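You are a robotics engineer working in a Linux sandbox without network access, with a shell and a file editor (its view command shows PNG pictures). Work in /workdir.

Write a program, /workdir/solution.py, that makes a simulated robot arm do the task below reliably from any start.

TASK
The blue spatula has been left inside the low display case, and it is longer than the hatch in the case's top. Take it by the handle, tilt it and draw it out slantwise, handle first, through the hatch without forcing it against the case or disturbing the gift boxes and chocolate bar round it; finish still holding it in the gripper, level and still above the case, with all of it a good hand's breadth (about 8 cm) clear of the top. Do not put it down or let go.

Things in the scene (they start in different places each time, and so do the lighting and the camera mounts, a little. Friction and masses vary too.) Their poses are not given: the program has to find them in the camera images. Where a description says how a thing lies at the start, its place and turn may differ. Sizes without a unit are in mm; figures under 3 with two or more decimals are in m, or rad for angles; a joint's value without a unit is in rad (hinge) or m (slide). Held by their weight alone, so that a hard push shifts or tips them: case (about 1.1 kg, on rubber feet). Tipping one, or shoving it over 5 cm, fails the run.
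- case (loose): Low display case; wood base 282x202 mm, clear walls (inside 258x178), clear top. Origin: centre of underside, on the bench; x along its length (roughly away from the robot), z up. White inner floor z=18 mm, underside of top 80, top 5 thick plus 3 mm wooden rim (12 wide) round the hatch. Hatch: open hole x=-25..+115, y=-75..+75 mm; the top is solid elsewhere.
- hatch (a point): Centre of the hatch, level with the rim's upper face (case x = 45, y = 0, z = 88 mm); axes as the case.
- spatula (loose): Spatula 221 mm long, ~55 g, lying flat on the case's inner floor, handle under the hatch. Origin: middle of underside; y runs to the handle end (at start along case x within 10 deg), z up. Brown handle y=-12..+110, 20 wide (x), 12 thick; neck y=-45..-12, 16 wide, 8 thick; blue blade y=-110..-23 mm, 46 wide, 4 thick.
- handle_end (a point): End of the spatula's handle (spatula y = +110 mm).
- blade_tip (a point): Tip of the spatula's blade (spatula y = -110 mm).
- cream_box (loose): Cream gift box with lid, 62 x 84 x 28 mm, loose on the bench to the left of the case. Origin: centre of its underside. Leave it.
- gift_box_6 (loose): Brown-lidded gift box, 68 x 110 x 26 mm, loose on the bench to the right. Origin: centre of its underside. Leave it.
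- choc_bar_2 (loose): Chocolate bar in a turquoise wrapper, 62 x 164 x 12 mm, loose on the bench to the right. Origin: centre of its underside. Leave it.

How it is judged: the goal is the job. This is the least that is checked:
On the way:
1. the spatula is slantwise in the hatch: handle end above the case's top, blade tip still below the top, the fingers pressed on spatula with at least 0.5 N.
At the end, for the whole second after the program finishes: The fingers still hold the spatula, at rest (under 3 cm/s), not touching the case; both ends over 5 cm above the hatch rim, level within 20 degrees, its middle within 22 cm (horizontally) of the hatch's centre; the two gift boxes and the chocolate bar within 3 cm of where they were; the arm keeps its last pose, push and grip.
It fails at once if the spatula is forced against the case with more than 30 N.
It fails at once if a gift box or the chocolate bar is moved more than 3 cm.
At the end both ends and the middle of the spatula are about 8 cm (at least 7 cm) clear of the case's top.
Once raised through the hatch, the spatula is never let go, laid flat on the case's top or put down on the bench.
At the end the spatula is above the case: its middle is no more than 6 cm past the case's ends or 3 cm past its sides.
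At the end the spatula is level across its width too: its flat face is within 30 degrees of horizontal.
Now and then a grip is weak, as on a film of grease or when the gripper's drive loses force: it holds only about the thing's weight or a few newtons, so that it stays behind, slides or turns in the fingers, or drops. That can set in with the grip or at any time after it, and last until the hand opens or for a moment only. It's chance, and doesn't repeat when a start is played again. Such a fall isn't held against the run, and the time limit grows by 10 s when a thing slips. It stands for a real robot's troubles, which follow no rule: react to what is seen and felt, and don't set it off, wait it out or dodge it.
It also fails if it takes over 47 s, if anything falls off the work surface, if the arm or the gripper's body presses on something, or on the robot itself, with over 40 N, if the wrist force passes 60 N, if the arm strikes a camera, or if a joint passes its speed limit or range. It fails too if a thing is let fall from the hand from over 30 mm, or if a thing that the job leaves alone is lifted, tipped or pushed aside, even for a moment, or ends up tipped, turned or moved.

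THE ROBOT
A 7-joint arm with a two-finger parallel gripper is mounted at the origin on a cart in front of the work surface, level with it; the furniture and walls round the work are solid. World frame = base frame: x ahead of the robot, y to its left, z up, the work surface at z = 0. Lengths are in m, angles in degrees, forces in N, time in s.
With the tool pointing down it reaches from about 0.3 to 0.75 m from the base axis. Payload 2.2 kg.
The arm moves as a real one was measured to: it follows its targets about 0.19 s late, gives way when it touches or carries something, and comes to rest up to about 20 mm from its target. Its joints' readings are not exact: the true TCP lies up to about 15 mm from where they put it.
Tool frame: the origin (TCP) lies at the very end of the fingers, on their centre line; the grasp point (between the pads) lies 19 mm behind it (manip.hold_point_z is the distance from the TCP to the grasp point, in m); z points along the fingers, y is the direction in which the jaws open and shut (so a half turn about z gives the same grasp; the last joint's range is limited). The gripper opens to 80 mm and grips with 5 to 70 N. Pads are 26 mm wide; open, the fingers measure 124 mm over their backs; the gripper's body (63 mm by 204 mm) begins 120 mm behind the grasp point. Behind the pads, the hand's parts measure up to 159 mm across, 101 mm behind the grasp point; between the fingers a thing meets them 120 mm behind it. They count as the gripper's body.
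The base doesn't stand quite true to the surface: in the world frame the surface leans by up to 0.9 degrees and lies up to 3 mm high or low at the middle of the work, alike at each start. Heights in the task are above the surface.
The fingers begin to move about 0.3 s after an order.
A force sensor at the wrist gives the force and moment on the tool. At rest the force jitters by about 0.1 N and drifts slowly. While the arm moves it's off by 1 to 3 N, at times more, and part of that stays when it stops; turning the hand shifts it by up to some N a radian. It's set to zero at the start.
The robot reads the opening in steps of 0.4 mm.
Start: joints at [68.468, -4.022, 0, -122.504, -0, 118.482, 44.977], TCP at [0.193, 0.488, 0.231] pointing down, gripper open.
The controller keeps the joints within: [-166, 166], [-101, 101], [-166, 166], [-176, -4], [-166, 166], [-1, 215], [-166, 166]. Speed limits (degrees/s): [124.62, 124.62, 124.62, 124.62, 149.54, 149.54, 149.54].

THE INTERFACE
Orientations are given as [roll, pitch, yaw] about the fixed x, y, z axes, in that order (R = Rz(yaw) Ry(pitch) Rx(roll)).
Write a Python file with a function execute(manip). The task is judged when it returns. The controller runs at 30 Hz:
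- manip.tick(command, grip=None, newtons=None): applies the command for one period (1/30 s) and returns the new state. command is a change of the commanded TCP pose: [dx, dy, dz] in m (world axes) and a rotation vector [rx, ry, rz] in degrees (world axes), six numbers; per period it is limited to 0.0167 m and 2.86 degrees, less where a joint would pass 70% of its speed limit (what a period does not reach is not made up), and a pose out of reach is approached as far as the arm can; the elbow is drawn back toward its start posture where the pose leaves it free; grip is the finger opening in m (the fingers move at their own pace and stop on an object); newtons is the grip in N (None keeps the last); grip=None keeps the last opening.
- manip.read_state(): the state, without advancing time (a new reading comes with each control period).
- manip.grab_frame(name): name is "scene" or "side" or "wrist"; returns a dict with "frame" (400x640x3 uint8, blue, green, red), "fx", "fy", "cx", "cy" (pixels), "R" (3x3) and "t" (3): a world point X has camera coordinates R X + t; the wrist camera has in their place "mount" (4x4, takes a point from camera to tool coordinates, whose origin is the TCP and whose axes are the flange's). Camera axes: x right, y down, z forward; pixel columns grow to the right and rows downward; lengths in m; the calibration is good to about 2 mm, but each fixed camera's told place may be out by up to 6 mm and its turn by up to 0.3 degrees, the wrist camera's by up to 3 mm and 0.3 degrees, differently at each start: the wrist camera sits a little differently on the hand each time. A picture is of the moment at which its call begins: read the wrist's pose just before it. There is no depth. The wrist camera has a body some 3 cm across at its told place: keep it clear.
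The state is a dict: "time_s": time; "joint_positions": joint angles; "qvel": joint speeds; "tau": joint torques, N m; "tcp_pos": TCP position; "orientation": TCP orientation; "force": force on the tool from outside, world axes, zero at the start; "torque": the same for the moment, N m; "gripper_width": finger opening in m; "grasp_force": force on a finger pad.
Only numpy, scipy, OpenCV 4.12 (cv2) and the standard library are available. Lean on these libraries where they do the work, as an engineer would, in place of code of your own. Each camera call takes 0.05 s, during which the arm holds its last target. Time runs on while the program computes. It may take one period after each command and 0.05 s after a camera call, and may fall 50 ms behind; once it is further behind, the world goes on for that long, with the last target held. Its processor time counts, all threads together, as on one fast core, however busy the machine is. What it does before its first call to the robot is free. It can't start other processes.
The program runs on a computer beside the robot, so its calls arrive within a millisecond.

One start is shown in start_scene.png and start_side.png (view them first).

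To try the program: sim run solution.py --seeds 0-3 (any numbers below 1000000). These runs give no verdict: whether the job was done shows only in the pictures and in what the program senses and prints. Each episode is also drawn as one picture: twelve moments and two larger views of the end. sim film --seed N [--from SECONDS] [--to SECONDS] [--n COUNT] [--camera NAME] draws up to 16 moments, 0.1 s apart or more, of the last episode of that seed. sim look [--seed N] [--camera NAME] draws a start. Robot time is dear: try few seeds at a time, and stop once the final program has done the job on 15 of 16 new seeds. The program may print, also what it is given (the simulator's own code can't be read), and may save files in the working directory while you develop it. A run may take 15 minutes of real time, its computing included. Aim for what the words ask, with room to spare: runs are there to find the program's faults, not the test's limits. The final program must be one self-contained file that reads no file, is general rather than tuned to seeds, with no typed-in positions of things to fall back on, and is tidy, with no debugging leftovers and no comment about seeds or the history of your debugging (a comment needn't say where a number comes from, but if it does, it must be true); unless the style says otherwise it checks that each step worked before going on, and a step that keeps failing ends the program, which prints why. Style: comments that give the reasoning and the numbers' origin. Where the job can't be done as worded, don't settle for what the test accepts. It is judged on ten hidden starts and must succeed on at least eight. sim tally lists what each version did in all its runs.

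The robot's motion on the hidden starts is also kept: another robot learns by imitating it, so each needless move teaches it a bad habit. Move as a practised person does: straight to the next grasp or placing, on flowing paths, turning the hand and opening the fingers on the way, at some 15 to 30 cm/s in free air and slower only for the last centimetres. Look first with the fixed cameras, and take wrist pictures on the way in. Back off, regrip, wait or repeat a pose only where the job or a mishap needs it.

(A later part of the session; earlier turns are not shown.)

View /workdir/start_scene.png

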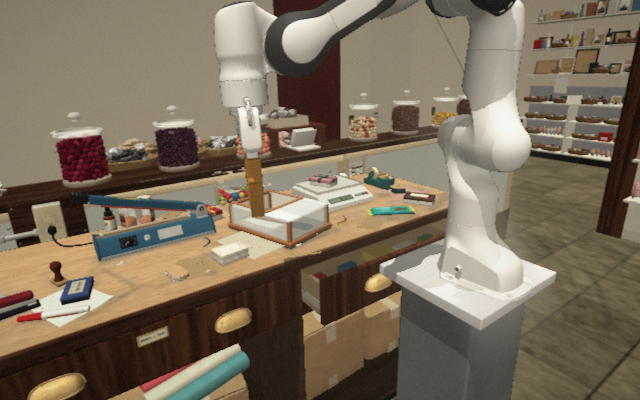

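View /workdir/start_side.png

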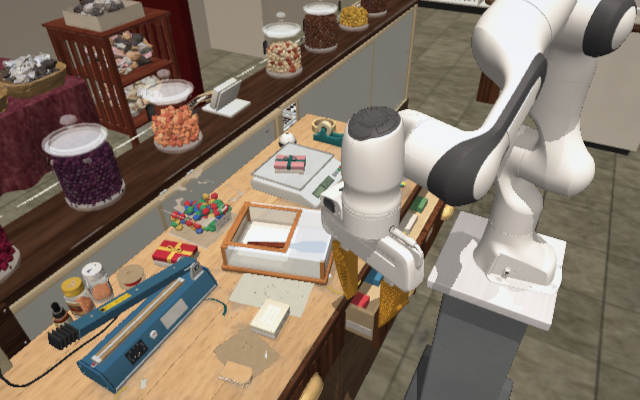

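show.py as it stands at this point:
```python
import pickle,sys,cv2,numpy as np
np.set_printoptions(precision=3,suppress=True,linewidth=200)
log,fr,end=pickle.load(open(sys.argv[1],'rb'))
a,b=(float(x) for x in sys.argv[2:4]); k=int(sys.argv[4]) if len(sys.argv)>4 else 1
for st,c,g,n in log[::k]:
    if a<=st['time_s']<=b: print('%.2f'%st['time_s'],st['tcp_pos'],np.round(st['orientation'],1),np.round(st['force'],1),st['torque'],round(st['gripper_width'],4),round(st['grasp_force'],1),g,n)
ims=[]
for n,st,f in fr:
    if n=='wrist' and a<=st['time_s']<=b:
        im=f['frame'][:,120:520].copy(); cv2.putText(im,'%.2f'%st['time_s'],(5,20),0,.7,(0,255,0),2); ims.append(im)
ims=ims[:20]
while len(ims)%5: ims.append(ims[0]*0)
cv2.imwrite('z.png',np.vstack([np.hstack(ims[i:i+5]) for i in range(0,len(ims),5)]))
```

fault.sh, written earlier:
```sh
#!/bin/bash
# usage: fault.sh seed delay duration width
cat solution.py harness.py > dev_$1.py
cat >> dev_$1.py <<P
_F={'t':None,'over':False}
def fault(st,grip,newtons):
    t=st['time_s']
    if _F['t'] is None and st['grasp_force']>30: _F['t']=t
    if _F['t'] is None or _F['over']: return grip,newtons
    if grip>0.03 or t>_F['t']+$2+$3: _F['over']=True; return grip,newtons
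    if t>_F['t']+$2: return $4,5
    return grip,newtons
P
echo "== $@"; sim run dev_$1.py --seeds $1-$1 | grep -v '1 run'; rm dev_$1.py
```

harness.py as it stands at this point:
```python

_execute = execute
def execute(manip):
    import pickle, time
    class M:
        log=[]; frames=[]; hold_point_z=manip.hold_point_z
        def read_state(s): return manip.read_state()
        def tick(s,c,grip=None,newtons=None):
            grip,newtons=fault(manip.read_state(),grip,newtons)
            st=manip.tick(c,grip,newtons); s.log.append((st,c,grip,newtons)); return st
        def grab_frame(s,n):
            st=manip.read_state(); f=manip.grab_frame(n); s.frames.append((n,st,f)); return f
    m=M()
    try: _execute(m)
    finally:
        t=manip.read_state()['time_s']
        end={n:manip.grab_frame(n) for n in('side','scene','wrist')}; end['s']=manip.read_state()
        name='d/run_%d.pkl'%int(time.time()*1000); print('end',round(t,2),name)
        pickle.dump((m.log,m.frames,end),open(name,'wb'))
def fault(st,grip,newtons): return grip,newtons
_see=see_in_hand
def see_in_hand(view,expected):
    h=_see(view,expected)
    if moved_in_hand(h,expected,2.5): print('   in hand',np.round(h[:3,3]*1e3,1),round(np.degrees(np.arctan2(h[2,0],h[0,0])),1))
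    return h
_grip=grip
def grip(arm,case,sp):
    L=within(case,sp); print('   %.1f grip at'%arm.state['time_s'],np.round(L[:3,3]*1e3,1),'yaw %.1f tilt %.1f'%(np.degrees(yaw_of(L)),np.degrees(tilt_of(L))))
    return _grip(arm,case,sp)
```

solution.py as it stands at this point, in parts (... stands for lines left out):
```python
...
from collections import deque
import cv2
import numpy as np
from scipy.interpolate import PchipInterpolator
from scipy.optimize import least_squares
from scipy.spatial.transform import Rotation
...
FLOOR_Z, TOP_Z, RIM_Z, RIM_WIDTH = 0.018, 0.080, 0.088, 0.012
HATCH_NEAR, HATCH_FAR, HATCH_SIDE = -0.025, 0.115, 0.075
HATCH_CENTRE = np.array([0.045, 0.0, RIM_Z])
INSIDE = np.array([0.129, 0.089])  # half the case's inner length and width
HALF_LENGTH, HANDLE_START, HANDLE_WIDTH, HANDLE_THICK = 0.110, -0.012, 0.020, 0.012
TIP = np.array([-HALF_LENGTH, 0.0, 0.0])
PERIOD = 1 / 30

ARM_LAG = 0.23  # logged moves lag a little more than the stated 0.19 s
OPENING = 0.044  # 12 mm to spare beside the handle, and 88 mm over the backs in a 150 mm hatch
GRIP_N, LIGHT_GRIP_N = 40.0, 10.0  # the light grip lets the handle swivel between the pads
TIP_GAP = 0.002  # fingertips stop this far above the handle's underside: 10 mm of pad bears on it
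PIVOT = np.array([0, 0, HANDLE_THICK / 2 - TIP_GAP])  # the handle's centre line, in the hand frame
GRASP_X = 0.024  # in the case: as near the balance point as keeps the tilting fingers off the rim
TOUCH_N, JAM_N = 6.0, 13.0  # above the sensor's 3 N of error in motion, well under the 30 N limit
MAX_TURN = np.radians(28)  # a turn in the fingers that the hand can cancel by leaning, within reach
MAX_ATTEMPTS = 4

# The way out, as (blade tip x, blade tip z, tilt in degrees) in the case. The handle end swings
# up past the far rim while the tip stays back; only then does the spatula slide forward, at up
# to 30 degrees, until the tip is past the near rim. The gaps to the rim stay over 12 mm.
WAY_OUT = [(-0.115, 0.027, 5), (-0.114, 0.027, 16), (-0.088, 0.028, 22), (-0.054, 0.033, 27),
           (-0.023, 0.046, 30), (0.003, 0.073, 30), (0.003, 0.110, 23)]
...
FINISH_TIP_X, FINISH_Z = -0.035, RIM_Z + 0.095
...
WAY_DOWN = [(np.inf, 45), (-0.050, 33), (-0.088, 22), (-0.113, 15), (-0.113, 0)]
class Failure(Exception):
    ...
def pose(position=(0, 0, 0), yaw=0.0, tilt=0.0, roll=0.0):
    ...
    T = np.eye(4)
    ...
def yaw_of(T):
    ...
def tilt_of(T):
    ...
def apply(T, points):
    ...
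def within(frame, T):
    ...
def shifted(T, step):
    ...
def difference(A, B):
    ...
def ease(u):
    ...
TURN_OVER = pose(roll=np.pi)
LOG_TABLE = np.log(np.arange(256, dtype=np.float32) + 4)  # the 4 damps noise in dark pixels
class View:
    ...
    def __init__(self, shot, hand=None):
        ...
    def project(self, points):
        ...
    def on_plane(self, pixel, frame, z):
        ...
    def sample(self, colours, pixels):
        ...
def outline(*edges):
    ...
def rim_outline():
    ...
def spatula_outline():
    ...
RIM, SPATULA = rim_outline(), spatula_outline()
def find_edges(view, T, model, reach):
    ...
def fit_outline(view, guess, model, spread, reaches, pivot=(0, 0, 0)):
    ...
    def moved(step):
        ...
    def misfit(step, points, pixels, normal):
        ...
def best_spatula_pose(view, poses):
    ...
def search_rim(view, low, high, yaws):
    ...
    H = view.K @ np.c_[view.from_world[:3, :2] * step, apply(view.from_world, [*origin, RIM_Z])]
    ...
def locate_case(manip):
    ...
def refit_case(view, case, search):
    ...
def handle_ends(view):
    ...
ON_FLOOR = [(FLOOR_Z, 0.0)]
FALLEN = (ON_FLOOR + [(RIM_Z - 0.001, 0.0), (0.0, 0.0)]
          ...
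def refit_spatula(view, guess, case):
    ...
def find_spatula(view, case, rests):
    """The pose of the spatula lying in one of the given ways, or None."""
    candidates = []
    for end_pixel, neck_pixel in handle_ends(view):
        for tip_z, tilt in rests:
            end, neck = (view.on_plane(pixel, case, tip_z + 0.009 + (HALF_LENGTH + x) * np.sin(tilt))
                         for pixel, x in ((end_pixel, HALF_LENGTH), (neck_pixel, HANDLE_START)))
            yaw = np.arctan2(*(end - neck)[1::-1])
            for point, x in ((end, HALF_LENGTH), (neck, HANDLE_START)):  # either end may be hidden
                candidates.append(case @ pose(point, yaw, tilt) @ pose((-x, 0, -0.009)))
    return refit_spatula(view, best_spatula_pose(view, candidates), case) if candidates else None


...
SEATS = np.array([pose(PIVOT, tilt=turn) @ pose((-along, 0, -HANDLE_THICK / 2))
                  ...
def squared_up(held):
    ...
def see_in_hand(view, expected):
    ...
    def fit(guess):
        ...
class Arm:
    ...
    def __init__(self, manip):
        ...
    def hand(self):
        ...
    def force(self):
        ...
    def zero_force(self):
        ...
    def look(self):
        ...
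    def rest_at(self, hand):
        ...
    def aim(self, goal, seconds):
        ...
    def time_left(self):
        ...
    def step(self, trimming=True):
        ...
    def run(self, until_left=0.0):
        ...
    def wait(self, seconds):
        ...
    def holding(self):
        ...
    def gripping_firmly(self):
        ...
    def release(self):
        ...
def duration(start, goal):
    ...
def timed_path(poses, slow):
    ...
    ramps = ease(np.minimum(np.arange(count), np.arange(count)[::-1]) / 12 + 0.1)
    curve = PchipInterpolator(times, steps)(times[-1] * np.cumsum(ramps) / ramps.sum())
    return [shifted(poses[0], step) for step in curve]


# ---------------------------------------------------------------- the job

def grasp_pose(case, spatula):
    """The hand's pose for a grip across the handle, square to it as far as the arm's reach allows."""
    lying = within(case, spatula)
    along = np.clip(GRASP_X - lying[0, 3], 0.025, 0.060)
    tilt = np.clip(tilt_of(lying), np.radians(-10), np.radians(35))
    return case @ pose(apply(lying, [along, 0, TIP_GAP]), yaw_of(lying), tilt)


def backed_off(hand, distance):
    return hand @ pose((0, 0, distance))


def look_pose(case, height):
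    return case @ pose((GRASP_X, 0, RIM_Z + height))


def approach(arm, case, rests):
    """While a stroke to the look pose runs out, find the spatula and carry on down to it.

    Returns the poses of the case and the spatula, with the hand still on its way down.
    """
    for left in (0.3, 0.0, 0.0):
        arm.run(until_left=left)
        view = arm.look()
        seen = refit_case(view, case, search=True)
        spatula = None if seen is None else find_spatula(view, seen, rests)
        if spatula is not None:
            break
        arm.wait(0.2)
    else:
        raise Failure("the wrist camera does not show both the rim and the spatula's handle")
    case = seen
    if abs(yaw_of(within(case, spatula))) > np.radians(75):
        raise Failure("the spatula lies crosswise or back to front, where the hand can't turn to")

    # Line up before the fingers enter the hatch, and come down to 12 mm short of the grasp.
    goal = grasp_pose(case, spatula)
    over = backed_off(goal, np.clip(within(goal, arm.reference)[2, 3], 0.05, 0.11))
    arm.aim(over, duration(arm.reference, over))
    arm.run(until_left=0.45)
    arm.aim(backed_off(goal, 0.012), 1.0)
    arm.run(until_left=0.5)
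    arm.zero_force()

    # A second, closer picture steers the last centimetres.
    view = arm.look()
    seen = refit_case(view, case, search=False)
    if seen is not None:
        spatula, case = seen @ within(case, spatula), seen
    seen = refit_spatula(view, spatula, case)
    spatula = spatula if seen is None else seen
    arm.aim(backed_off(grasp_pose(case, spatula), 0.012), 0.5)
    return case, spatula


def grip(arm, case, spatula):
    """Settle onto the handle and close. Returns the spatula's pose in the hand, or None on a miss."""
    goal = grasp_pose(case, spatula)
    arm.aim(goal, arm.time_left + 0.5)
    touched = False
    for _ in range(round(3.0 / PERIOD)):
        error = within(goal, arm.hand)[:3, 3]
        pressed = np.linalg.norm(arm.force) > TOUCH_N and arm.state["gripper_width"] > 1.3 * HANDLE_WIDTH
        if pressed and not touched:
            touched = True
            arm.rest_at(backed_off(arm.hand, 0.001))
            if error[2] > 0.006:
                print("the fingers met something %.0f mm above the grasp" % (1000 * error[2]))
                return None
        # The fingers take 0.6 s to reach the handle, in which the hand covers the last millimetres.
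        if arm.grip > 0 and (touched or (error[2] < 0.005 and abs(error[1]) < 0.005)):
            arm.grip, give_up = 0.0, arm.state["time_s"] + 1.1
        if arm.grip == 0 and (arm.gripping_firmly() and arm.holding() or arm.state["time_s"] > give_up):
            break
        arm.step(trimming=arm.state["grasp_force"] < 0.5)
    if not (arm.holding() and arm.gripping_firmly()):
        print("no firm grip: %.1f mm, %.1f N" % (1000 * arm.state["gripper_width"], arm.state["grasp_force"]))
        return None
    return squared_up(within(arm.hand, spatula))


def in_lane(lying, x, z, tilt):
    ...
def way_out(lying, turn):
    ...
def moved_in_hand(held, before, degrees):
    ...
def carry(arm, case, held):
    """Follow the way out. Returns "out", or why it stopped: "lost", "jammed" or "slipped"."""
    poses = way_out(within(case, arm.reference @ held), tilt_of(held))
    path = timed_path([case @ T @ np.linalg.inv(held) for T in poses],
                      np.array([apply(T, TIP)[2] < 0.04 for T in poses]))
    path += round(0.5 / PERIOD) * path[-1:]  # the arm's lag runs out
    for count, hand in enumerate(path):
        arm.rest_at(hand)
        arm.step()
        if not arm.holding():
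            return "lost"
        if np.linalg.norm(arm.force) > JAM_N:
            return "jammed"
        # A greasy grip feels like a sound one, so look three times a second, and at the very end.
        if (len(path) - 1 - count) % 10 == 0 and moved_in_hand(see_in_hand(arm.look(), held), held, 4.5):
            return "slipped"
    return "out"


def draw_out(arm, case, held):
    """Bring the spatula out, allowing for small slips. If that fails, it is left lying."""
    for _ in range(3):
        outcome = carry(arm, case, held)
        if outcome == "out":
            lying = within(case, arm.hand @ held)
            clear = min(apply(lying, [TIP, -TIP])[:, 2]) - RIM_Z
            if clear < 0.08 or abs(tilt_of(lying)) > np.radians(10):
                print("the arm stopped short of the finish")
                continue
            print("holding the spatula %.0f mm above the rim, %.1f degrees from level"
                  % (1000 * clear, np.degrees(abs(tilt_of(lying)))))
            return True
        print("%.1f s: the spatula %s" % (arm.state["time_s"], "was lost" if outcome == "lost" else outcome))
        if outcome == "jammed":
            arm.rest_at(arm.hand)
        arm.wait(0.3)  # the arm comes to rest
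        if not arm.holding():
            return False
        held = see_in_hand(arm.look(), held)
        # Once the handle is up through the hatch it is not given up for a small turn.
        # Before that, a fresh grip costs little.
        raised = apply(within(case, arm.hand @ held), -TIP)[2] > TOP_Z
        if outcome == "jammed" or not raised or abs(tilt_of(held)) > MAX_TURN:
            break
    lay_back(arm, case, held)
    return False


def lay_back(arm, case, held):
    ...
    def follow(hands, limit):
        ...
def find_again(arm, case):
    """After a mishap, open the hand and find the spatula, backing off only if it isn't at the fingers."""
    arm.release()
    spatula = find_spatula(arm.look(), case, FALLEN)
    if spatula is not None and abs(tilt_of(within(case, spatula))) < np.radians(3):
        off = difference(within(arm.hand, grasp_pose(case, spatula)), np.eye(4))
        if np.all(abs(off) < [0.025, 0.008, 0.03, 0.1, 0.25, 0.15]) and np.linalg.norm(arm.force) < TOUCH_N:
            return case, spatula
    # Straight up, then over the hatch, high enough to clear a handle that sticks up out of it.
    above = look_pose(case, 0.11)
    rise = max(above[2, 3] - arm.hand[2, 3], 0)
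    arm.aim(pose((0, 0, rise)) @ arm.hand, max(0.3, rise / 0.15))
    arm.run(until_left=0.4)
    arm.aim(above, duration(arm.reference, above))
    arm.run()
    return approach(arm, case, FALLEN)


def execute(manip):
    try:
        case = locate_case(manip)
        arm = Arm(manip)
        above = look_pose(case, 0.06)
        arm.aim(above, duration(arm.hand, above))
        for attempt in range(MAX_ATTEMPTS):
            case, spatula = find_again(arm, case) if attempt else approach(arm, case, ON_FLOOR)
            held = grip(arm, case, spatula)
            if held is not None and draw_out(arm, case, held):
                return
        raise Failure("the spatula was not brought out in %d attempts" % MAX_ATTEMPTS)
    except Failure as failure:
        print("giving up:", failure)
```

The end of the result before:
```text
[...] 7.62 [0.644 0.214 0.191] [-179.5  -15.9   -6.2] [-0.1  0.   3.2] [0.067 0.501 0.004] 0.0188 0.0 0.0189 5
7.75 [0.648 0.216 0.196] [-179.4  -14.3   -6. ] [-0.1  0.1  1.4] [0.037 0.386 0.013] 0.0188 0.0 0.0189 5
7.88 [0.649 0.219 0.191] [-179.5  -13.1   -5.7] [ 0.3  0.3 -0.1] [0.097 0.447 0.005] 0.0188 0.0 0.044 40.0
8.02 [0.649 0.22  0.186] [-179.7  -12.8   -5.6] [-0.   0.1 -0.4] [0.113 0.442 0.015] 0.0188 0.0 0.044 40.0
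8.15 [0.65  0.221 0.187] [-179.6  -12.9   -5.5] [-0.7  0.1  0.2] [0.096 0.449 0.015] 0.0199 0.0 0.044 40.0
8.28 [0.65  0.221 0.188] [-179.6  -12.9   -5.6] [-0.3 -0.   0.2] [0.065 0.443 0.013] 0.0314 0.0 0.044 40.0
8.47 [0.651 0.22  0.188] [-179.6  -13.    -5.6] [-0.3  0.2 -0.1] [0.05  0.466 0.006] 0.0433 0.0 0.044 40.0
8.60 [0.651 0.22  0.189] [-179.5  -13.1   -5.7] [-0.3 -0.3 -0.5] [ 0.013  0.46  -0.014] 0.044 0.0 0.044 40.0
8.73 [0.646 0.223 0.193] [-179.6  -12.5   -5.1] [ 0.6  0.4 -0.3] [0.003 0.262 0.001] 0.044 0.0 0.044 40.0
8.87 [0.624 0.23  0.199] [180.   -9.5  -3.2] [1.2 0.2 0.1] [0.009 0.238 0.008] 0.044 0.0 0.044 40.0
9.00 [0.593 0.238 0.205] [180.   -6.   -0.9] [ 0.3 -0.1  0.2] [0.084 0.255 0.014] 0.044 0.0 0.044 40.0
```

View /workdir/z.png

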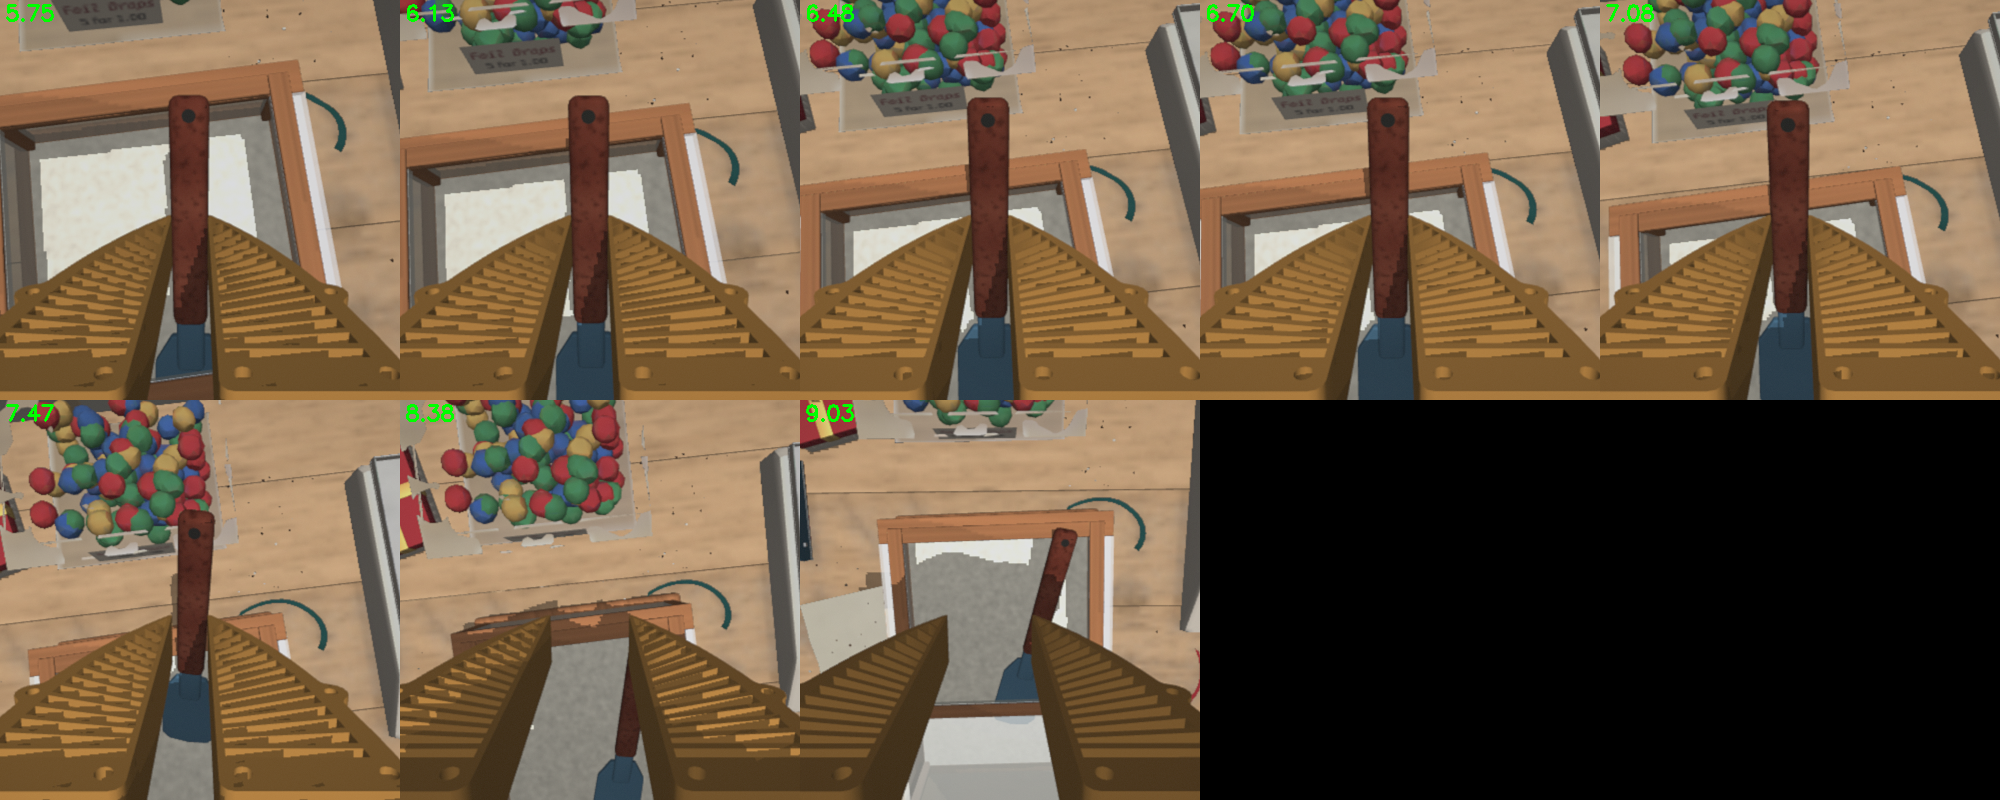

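```bash
cd /workdir; python3 - <<'E'
s=open('solution.py').read()
def rep(a,b):
    global s
    assert s.count(a)==1,a
    s=s.replace(a,b)
def between(a,b,new):
    global s
    i=s.index(a); j=s.index(b,i) if b else len(s)
    s=s[:i]+new+s[j:]
rep('''            for point, x in ((end, HALF_LENGTH), (neck, HANDLE_START)):  # either end may be hidden
''','''            if abs(yaw) > np.radians(75):  # no fall turns it that far, so these are its ends swapped
                continue
            for point, x in ((end, HALF_LENGTH), (neck, HANDLE_START)):  # either end may be hidden
''')
rep('''    if abs(yaw_of(within(case, spatula))) > np.radians(75):
        raise Failure("the spatula lies crosswise or back to front, where the hand can't turn to")
''','')
rep("OPENING = 0.044  # 12 mm to spare beside the handle, and 88 mm over the backs in a 150 mm hatch",
"OPENING, NARROW, WIDE = 0.044, 0.031, 0.080  # the usual one leaves 12 mm either side of the handle")
rep("MAX_TURN = ","WEAK_N = 2.5  # in trials 5 N on the pads carried the spatula and 0.4 N did not\nMAX_TURN = ")
between('def grasp_pose','def backed_off','''def finger_room(hand, opening):
    """How far the fingers of a hand, posed in the case, stay from the rim and the walls."""
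    # In the wrist pictures each finger is a wedge, thickening by about a third of its length.
    edges = [(x, side * (opening / 2 + 0.003 + z / 3), z)
             for x in (-0.013, 0.013) for side in (-1, 1) for z in np.arange(0, 0.1, 0.005)]
    x, y, z = apply(hand, edges).T
    in_hatch = np.minimum.reduce([x - HATCH_NEAR, HATCH_FAR - x, HATCH_SIDE - abs(y)])
    outside = np.maximum(abs(x) - INSIDE[0], abs(y) - INSIDE[1]) - RIM_WIDTH
    return np.min(np.maximum(in_hatch, outside)[z < RIM_Z - 0.002], initial=1.0)


def choose_grasp(case, spatula):
    """The hand's pose in the spatula's frame, and the opening, for a grip across the handle.

    The hand stands square to the handle, as far as reach allows. Only if the spatula has fallen
    close to the hatch's side does it open less, grip further out or lean over, in that order.
    """
    lying = within(case, spatula)
    tilt = np.clip(tilt_of(lying), np.radians(-10), np.radians(35))
    nearest = np.clip(GRASP_X - lying[0, 3], 0.025, 0.060)
    options = []
    for roll in np.sign(lying[1, 3]) * np.radians([0, 8, 16]):
        for along in np.linspace(nearest, 0.085, 3):
            for opening in (OPENING, NARROW):
                hand = pose(apply(lying, [along, 0, TIP_GAP]), yaw_of(lying), tilt, roll)
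                options.append((min(finger_room(hand, opening), 0.005), within(lying, hand), opening))
    return max(options, key=lambda option: option[0])[1:]  # the first with 5 mm, else the roomiest


''')
rep("Returns the poses of the case and the spatula, with the hand still on its way down.","Returns the poses of the case, the spatula and the grasp, with the hand still on its way down.")
rep('''    goal = grasp_pose(case, spatula)
    over =''','''    grasp, arm.grip = choose_grasp(case, spatula)
    goal = spatula @ grasp
    over =''')
rep('''    arm.aim(backed_off(grasp_pose(case, spatula), 0.012), 0.5)
    return case, spatula
''','''    goal = spatula @ grasp
    arm.aim(backed_off(goal, 0.012), 0.5)
    return case, spatula, goal
''')
rep("def grip(arm, case, spatula):","def grip(arm, spatula, goal):")
rep('''    goal = grasp_pose(case, spatula)
    arm.aim(goal, arm.time_left''','''    arm.aim(goal, arm.time_left''')
rep('''        off = difference(within(arm.hand, grasp_pose(case, spatula)), np.eye(4))
''','''        goal = spatula @ choose_grasp(case, spatula)[0]
        off = difference(within(arm.hand, goal), np.eye(4))
''')
rep("            return case, spatula\n    # Straight","            return case, spatula, goal\n    # Straight")
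rep('''    arm.aim(above, duration(arm.reference, above))
    arm.run()
''','''    arm.grip = WIDE  # out of the camera's way
    arm.aim(above, duration(arm.reference, above))
    arm.run()
    arm.wait(ARM_LAG)
''')
rep("case, spatula = find_again","case, spatula, goal = find_again")
rep("grip(arm, case, spatula)\n","grip(arm, spatula, goal)\n")
rep('''            return "jammed"
''','''            return "jammed"
        if max(arm.pads) < WEAK_N:
            return "slipped"
''')
rep('''        if outcome == "jammed" or not raised or abs(tilt_of(held)) > MAX_TURN:
''','''        if outcome == "jammed" or not raised or max(arm.pads) < WEAK_N or abs(tilt_of(held)) > MAX_TURN:
''')
open('solution.py','w').write(s)
h=open('harness.py').read()
i=h.index('_grip=grip')
h=h[:i]+'''_cg=choose_grasp
def choose_grasp(case,sp):
    L=within(case,sp); g,o=_cg(case,sp); print('   spatula at',np.round(L[:3,3]*1e3,1),'yaw %.1f tilt %.1f'%(np.degrees(yaw_of(L)),np.degrees(tilt_of(L))),'along %.3f roll %.2f open'%(g[0,3],g[2,1]),o,'room %.3f'%finger_room(L@g,o))
    return g,o
_lb=lay_back
def lay_back(arm,case,held):
    print('   lay back %.1f'%arm.state['time_s']); _lb(arm,case,held); print('   laid %.1f'%arm.state['time_s'],arm.holding(),np.round(within(case,arm.hand)[:3,3]*1e3),np.round(arm.force,1))
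'''
open('harness.py','w').write(h)
E
./fault.sh 12 1.2 99 0.0189; ./fault.sh 14 2.4 0.25 0.0194;  ./fault.sh 15 1.6 0.5 0.022
```

```text
== 12 1.2 99 0.0189
seed 12: ran (14.45 s)
  peaks (forces smoothed over 0.04 s; joint_speed as a share of its limit): {'wrist_N': 2.99, 'joint_speed': 0.62}
  printed:
       spatula at [-9.3 -6.5 18. ] yaw -7.0 tilt -0.0 along 0.033 roll 0.00 open 0.044 room 0.017
    5.8 s: the spatula slipped
       in hand [-36.2   0.   -3.4] 4.0
       lay back 6.0
       laid 7.7 True [ 37. -14.  17.] [-0.1 -1.   0.4]
       spatula at [ 1.  -6.9 18. ] yaw -7.3 tilt 0.0 along 0.025 roll -0.00 open 0.044 room 0.017
       in hand [-32.9   0.    5.2] -3.2
       in hand [-32.6   0.    5.7] -3.7
    holding the spatula 90 mm above the rim, 0.4 degrees from level
    end 13.0 d/run_1799218929060.pkl
seed 12 drawn, picture: /workdir/pics/film_32_12.png
== 14 2.4 0.25 0.0194
seed 14: ran (12.17 s)
  peaks (forces smoothed over 0.04 s; joint_speed as a share of its limit): {'wrist_N': 3.01, 'joint_speed': 0.57}
  printed:
       spatula at [-16.8   0.6  18. ] yaw 3.9 tilt -0.0 along 0.041 roll 0.00 open 0.044 room 0.024
       in hand [-33.2   0.   -1.2] -0.2
    4.3 s: the spatula slipped
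       in hand [-33.3   0.   -1. ] -0.3
       lay back 4.6
       laid 5.4 True [28.  5. 19.] [-0.1  0.3  0.3]
       spatula at [-5.4  1.2 18. ] yaw 4.3 tilt 0.0 along 0.029 roll -0.00 open 0.044 room 0.024
    holding the spatula 91 mm above the rim, 0.2 degrees from level
    end 10.72 d/run_1799218980710.pkl
seed 14 drawn, picture: /workdir/pics/film_33_14.png
== 15 1.6 0.5 0.022
seed 15: ran (15.87 s)
  peaks (forces smoothed over 0.04 s; joint_speed as a share of its limit): {'wrist_N': 2.11, 'joint_speed': 0.71}
  printed:
       spatula at [-9.1  1.8 18. ] yaw 5.5 tilt -0.0 along 0.033 roll -0.00 open 0.044 room 0.022
       in hand [-36.    0.   -2.2] -9.3
    6.5 s: the spatula slipped
       spatula at [12.3  6.1 49.4] yaw 5.9 tilt 17.0 along 0.025 roll -0.00 open 0.044 room 0.034
       in hand [-25.9   0.   -3.5] 4.9
    12.7 s: the spatula slipped
       in hand [-26.3   0.   -4.4] 5.3
    holding the spatula 89 mm above the rim, 0.3 degrees from level
    end 14.42 d/run_1799219066940.pkl
seed 15 drawn, picture: /workdir/pics/film_34_15.png
```

```bash
cd /workdir; cat > t5.py <<'E'
import solution
from solution import *
import pickle,sys,time
H=lambda s:pose(s['tcp_pos'],np.radians(s['orientation'][2]),-np.radians(s['orientation'][1]),np.radians(s['orientation'][0]))@TURN_OVER
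np.set_printoptions(precision=1,suppress=True,linewidth=200)
ims=[]
for f,ts,rests in(('d/run_1799218980710.pkl',(0,3.5),ON_FLOOR),('d/run_1799219066940.pkl',(7,10.5),FALLEN),('d/run_1799218787584.pkl',(8.9,10),FALLEN),('d/run_1799218725318.pkl',(12.5,14.2),FALLEN)):
  log,fr,end=pickle.load(open(f,'rb'))
  case,_=search_rim(View(fr[0][2]),(0.30, -0.55), (0.78, 0.55),np.radians(np.arange(-28, 62, 4)))
  for n,st,sh in fr[1:]:
    if not ts[0]<st['time_s']<ts[1]: continue
    v=View(sh,H(st)); c=refit_case(v,case,True)
    if c is None: print('no case');continue
    t=time.time();S=find_spatula(v,c,rests);t=time.time()-t
    im=sh['frame'].copy()
    for a,b in handle_ends(v):
        cv2.circle(im,tuple(map(int,a)),3,(255,0,0),-1)
    if S is not None:
        L=within(c,S);print(f[-10:],round(st['time_s'],2),L[:3,3]*1e3,np.degrees([yaw_of(L),tilt_of(L)]),apply(L,TIP)*1e3,round(t,3))
        for p in v.project(apply(S,SPATULA[1][:,1])): cv2.circle(im,tuple(np.round(p*16).astype(int)),14,(0,255,0),-1,cv2.LINE_AA,4)
    else: print('none')
    ims.append(im)
while len(ims)%3: ims.append(ims[0]*0)
cv2.imwrite('z.png',np.vstack([np.hstack(ims[i:i+3]) for i in range(0,len(ims),3)]))
E
python3 t5.py
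```

View /workdir/z.png

```text
980710.pkl 2.05 [-16.8   0.6  18. ] [ 3.9 -0. ] [-126.5   -6.9   18. ] 0.015
980710.pkl 2.77 [-6.1  1.  18. ] [4. 0.] [-115.8   -6.6   18. ] 0.019
no case
066940.pkl 8.82 [12.3  6.1 49.3] [ 5.9 17. ] [-92.4  -4.7  17.2] 0.03
066940.pkl 9.53 [12.7  6.1 50.1] [ 6. 17.] [-91.9  -4.9  17.8] 0.045
787584.pkl 9.03 [ 51.9 -34.6  90.2] [-26.5 -49. ] [-12.7  -2.3 173.2] 0.053
725318.pkl 13.15 [71.  12.6 87. ] [ 3.6 -0. ] [-38.8   5.6  87. ] 0.064
725318.pkl 13.87 [70.9 12.6 87. ] [ 3.7 -0. ] [-38.9   5.5  87. ] 0.057
```

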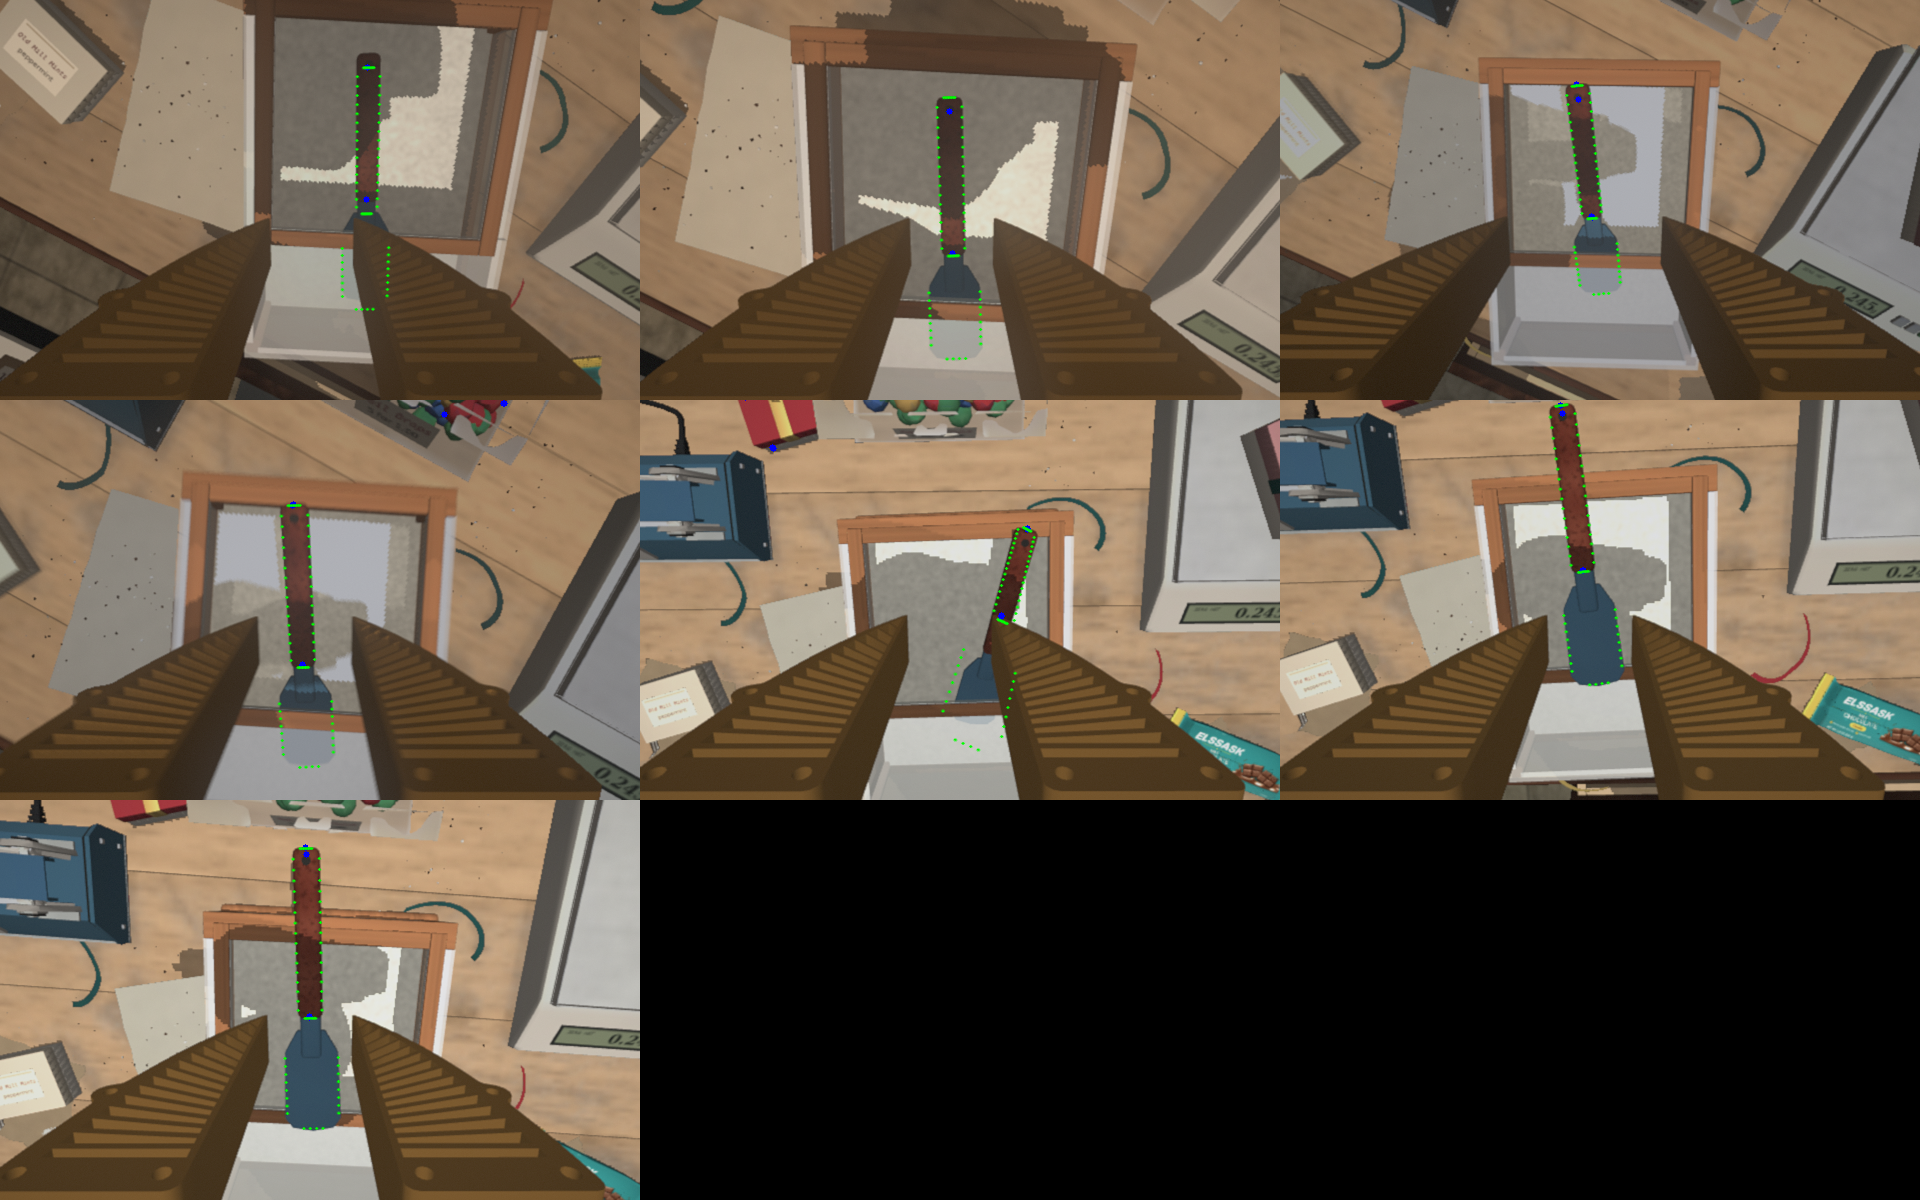

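```bash
cd /workdir; cat > t6.py <<'E'
from solution import *
import pickle,sys,glob
H=lambda s:pose(s['tcp_pos'],np.radians(s['orientation'][2]),-np.radians(s['orientation'][1]),np.radians(s['orientation'][0]))@TURN_OVER
np.set_printoptions(precision=2,suppress=True,linewidth=200)
seen=set()
for f in sorted(glob.glob('d/run*')+glob.glob('d/old/run*')):
  log,fr,end=pickle.load(open(f,'rb'))
  key=round(fr[0][2]['t'][0],5)
  if key in seen: continue
  seen.add(key)
  case,sc=search_rim(View(fr[0][2]),(0.30, -0.55), (0.78, 0.55),np.radians(np.arange(-28, 62, 4)))
  n,st,sh=fr[2]; v=View(sh,H(st)); c=refit_case(v,case,True); S=find_spatula(v,c,ON_FLOOR); L=within(c,S)
  out=[]
  for n,st,sh in fr[1:3]:
    v=View(sh,H(st)); cc=refit_case(v,case,True)
    px=v.project(apply(cc@L,[(x,0,.012) for x in np.linspace(-.005,.09,6)])).astype(int).clip(0,399)
    out.append(cv2.blur(v.maps['handle'],(7,7))[px[:,1],px[:,0]])
  px=v.project(apply(c,[(.121,0,.088),(.06,.081,.088),(.08,.05,.018)])).astype(int).clip(0,399)
  print(f[-10:],round(sc,2),*out,'rim,floor',cv2.blur(v.maps['handle'],(5,5))[px[:,1],px[:,0]])
  if '980710' in f:
    v=View(fr[1][2],H(fr[1][1])); g=lambda a:cv2.cvtColor(np.clip(a*600+100,0,255).astype(np.uint8),cv2.COLOR_GRAY2BGR)
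    cv2.imwrite('w.png',np.hstack([fr[1][2]['frame'],g(v.maps['handle']),g(-v.maps['blade'])])); print(fr[1][2]['frame'][90:170:10,368], fr[1][2]['frame'][90,330])
E
python3 t6.py; python3 show.py d/run_1799219066940.pkl 10.2 13.2 3
```

View /workdir/w.png

```text
851616.pkl 0.33 [0.24 0.21 0.19 0.19 0.17 0.18] [0.25 0.22 0.19 0.14 0.23 0.21] rim,floor [ 0.   -0.01 -0.04]
856686.pkl 0.31 [0.33 0.32 0.35 0.32 0.4  0.39] [0.32 0.29 0.34 0.33 0.39 0.37] rim,floor [-0.08 -0.08 -0.02]
858671.pkl 0.31 [0.36 0.35 0.38 0.37 0.43 0.41] [0.36 0.33 0.38 0.35 0.44 0.41] rim,floor [-0.12 -0.12 -0.  ]
221274.pkl 0.26 [0.31 0.3  0.33 0.32 0.39 0.37] [0.28 0.28 0.31 0.3  0.37 0.35] rim,floor [-0.18 -0.18 -0.04]
223351.pkl 0.33 [0.37 0.35 0.4  0.37 0.43 0.41] [0.35 0.33 0.38 0.36 0.42 0.4 ] rim,floor [-0.13 -0.1   0.03]
226640.pkl 0.32 [0.33 0.29 0.34 0.33 0.41 0.38] [0.3  0.29 0.32 0.31 0.36 0.36] rim,floor [-0.13 -0.12 -0.  ]
229240.pkl 0.29 [0.22 0.29 0.3  0.29 0.31 0.32] [0.25 0.25 0.24 0.22 0.33 0.32] rim,floor [-0.11 -0.11 -0.03]
279536.pkl 0.25 [0.39 0.34 0.38 0.38 0.45 0.42] [0.38 0.36 0.41 0.39 0.46 0.44] rim,floor [-0.07 -0.07 -0.13]
283933.pkl 0.3 [0.21 0.21 0.23 0.25 0.28 0.31] [0.23 0.23 0.21 0.22 0.25 0.28] rim,floor [-0.09 -0.05 -0.04]
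397248.pkl 0.21 [0.35 0.32 0.35 0.33 0.42 0.41] [0.34 0.3  0.34 0.33 0.41 0.4 ] rim,floor [-0.07 -0.04 -0.  ]
450457.pkl 0.25 [0.37 0.36 0.39 0.38 0.45 0.42] [0.38 0.35 0.4  0.38 0.45 0.42] rim,floor [-0.08 -0.08 -0.  ]
489722.pkl 0.34 [0.32 0.28 0.34 0.34 0.38 0.38] [0.31 0.29 0.32 0.32 0.38 0.37] rim,floor [-0.1  -0.11 -0.02]
548769.pkl 0.36 [0.25 0.24 0.23 0.22 0.29 0.3 ] [0.27 0.26 0.25 0.24 0.23 0.21] rim,floor [-0.05  0.01 -0.01]
980710.pkl 0.33 [0.12 0.23 0.19 0.11 0.12 0.15] [0.14 0.24 0.11 0.13 0.16 0.18] rim,floor [-0.04 -0.01 -0.01]
[[40 45 57]
 [43 49 61]
 [47 53 66]
 [48 54 69]
 [48 54 68]
 [50 56 68]
 [52 59 81]
 [54 63 95]] [ 92 100 107]
066940.pkl 0.33 [0.31 0.28 0.23 0.3  0.36 0.38] [0.31 0.29 0.22 0.22 0.22 0.3 ] rim,floor [-0.09 -0.01 -0.03]
10.28 [0.544 0.239 0.071] [178.6 -16.5  31.8] [-0.9 -0.2  0.1] [-0.234  0.575  0.018] 0.044 0.0 0.044 40.0
10.38 [0.546 0.24  0.068] [178.6 -16.7  32. ] [-0.5  0.1 -0. ] [-0.258  0.551 -0.002] 0.044 0.0 0.0 40.0
10.48 [0.548 0.241 0.067] [178.6 -16.9  32.1] [-0.1 -0.1  0.4] [-0.238  0.538 -0.016] 0.044 0.0 0.0 40.0
10.58 [0.55  0.242 0.068] [178.7 -17.2  32.2] [-0.   0.1  0.6] [-0.254  0.532 -0.011] 0.044 0.0 0.0 40.0
10.68 [0.551 0.243 0.068] [178.7 -17.4  32.3] [ 0.  -0.2  0.1] [-0.257  0.525 -0.024] 0.0429 0.0 0.0 40.0
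10.78 [0.552 0.244 0.068] [178.7 -17.5  32.4] [-0.1  0.1  0.2] [-0.274  0.535  0.007] 0.0349 0.0 0.0 40.0
10.88 [0.552 0.245 0.068] [178.8 -17.6  32.5] [-0.1 -0.1  0.2] [-0.253  0.541 -0.004] 0.0249 0.0 0.0 40.0
10.98 [0.552 0.246 0.068] [178.8 -17.7  32.5] [-0.9 -0.2  1.2] [-0.352  0.616 -0.006] 0.0165 40.0 0.0 40.0
11.08 [0.552 0.246 0.068] [178.9 -17.7  32.5] [-0.8 -0.5  1. ] [-0.333  0.615 -0.006] 0.0165 40.0 0.0 40.0
11.18 [0.552 0.246 0.068] [178.9 -17.7  32.5] [-0.8 -0.5  0.9] [-0.324  0.639 -0.01 ] 0.0165 40.0 0.0 40.0
11.33 [0.553 0.246 0.068] [178.9 -17.8  32.5] [-0.3 -0.3 -0.1] [-0.288  0.594 -0.002] 0.0165 40.0 0.0 40.0
11.43 [0.554 0.247 0.069] [178.9 -18.   32.5] [ 0.1 -0.9 -1.3] [-0.384  0.728 -0.002] 0.0165 40.0 0.0 40.0
11.53 [0.558 0.252 0.073] [179.2 -19.6  32.5] [0.7 0.6 0.1] [-0.336  0.61  -0.011] 0.0165 40.0 0.0 40.0
11.68 [0.563 0.257 0.08 ] [179.5 -22.6  32.6] [ 0.1 -0.4  0.1] [-0.34   0.675  0.028] 0.0165 40.0 0.0 40.0
11.78 [0.564 0.257 0.083] [179.5 -23.6  32.6] [ 0.1 -0.5 -0.9] [-0.456  0.821 -0.005] 0.0165 40.0 0.0 40.0
11.88 [0.566 0.257 0.088] [179.4 -24.8  32.6] [-0.5 -1.  -0.4] [-0.494  0.836  0.004] 0.0165 40.0 0.0 40.0
12.03 [0.573 0.261 0.096] [179.3 -26.7  32.7] [-0.9  0.  -0. ] [-0.497  0.822 -0.002] 0.0165 40.0 0.0 40.0
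12.13 [0.576 0.264 0.1  ] [179.2 -27.7  32.8] [-0.7 -0.7 -1.6] [-0.545  0.971 -0.007] 0.0165 40.0 0.0 40.0
12.23 [0.582 0.269 0.107] [179.1 -29.   32.9] [-0.5 -0.7 -0.5] [-0.563  1.021 -0.001] 0.0165 40.0 0.0 40.0
12.33 [0.592 0.274 0.118] [178.9 -30.3  33. ] [-3.4 -1.  -1. ] [-0.603  1.119 -0.014] 0.0165 40.0 0.0 40.0
12.48 [0.61  0.284 0.14 ] [178.2 -31.9  33.9] [ 1.  -0.  -0.4] [-0.513  0.898 -0.014] 0.0165 40.0 0.0 40.0
12.58 [0.618 0.289 0.15 ] [178.2 -31.6  34.2] [-1.1 -0.4  0.3] [-0.559  0.929 -0.024] 0.0165 40.0 0.0 40.0
12.68 [0.62  0.292 0.156] [178.6 -28.5  34.2] [-0.5  0.4 -1.8] [-0.524  0.985  0.008] 0.0165 40.0 0.0 40.0
12.83 [0.619 0.294 0.173] [179.1 -22.3  33.8] [ 0.5  1.4 -0.7] [-0.421  0.79  -0.016] 0.0165 40.0 0.0 40.0
12.93 [0.622 0.296 0.187] [179.1 -20.8  33.6] [1.9 0.2 0.5] [-0.28   0.546  0.007] 0.0165 40.0 0.0 40.0
13.03 [0.625 0.296 0.193] [179.1 -20.4  33.4] [0.5 0.1 1. ] [-0.335  0.584 -0.022] 0.0165 40.0 0.0 40.0
13.18 [0.625 0.295 0.189] [179.  -19.6  33.1] [ 0.1 -0.3  0.3] [-0.368  0.651 -0.032] 0.0165 40.0 0.0 40.0
```

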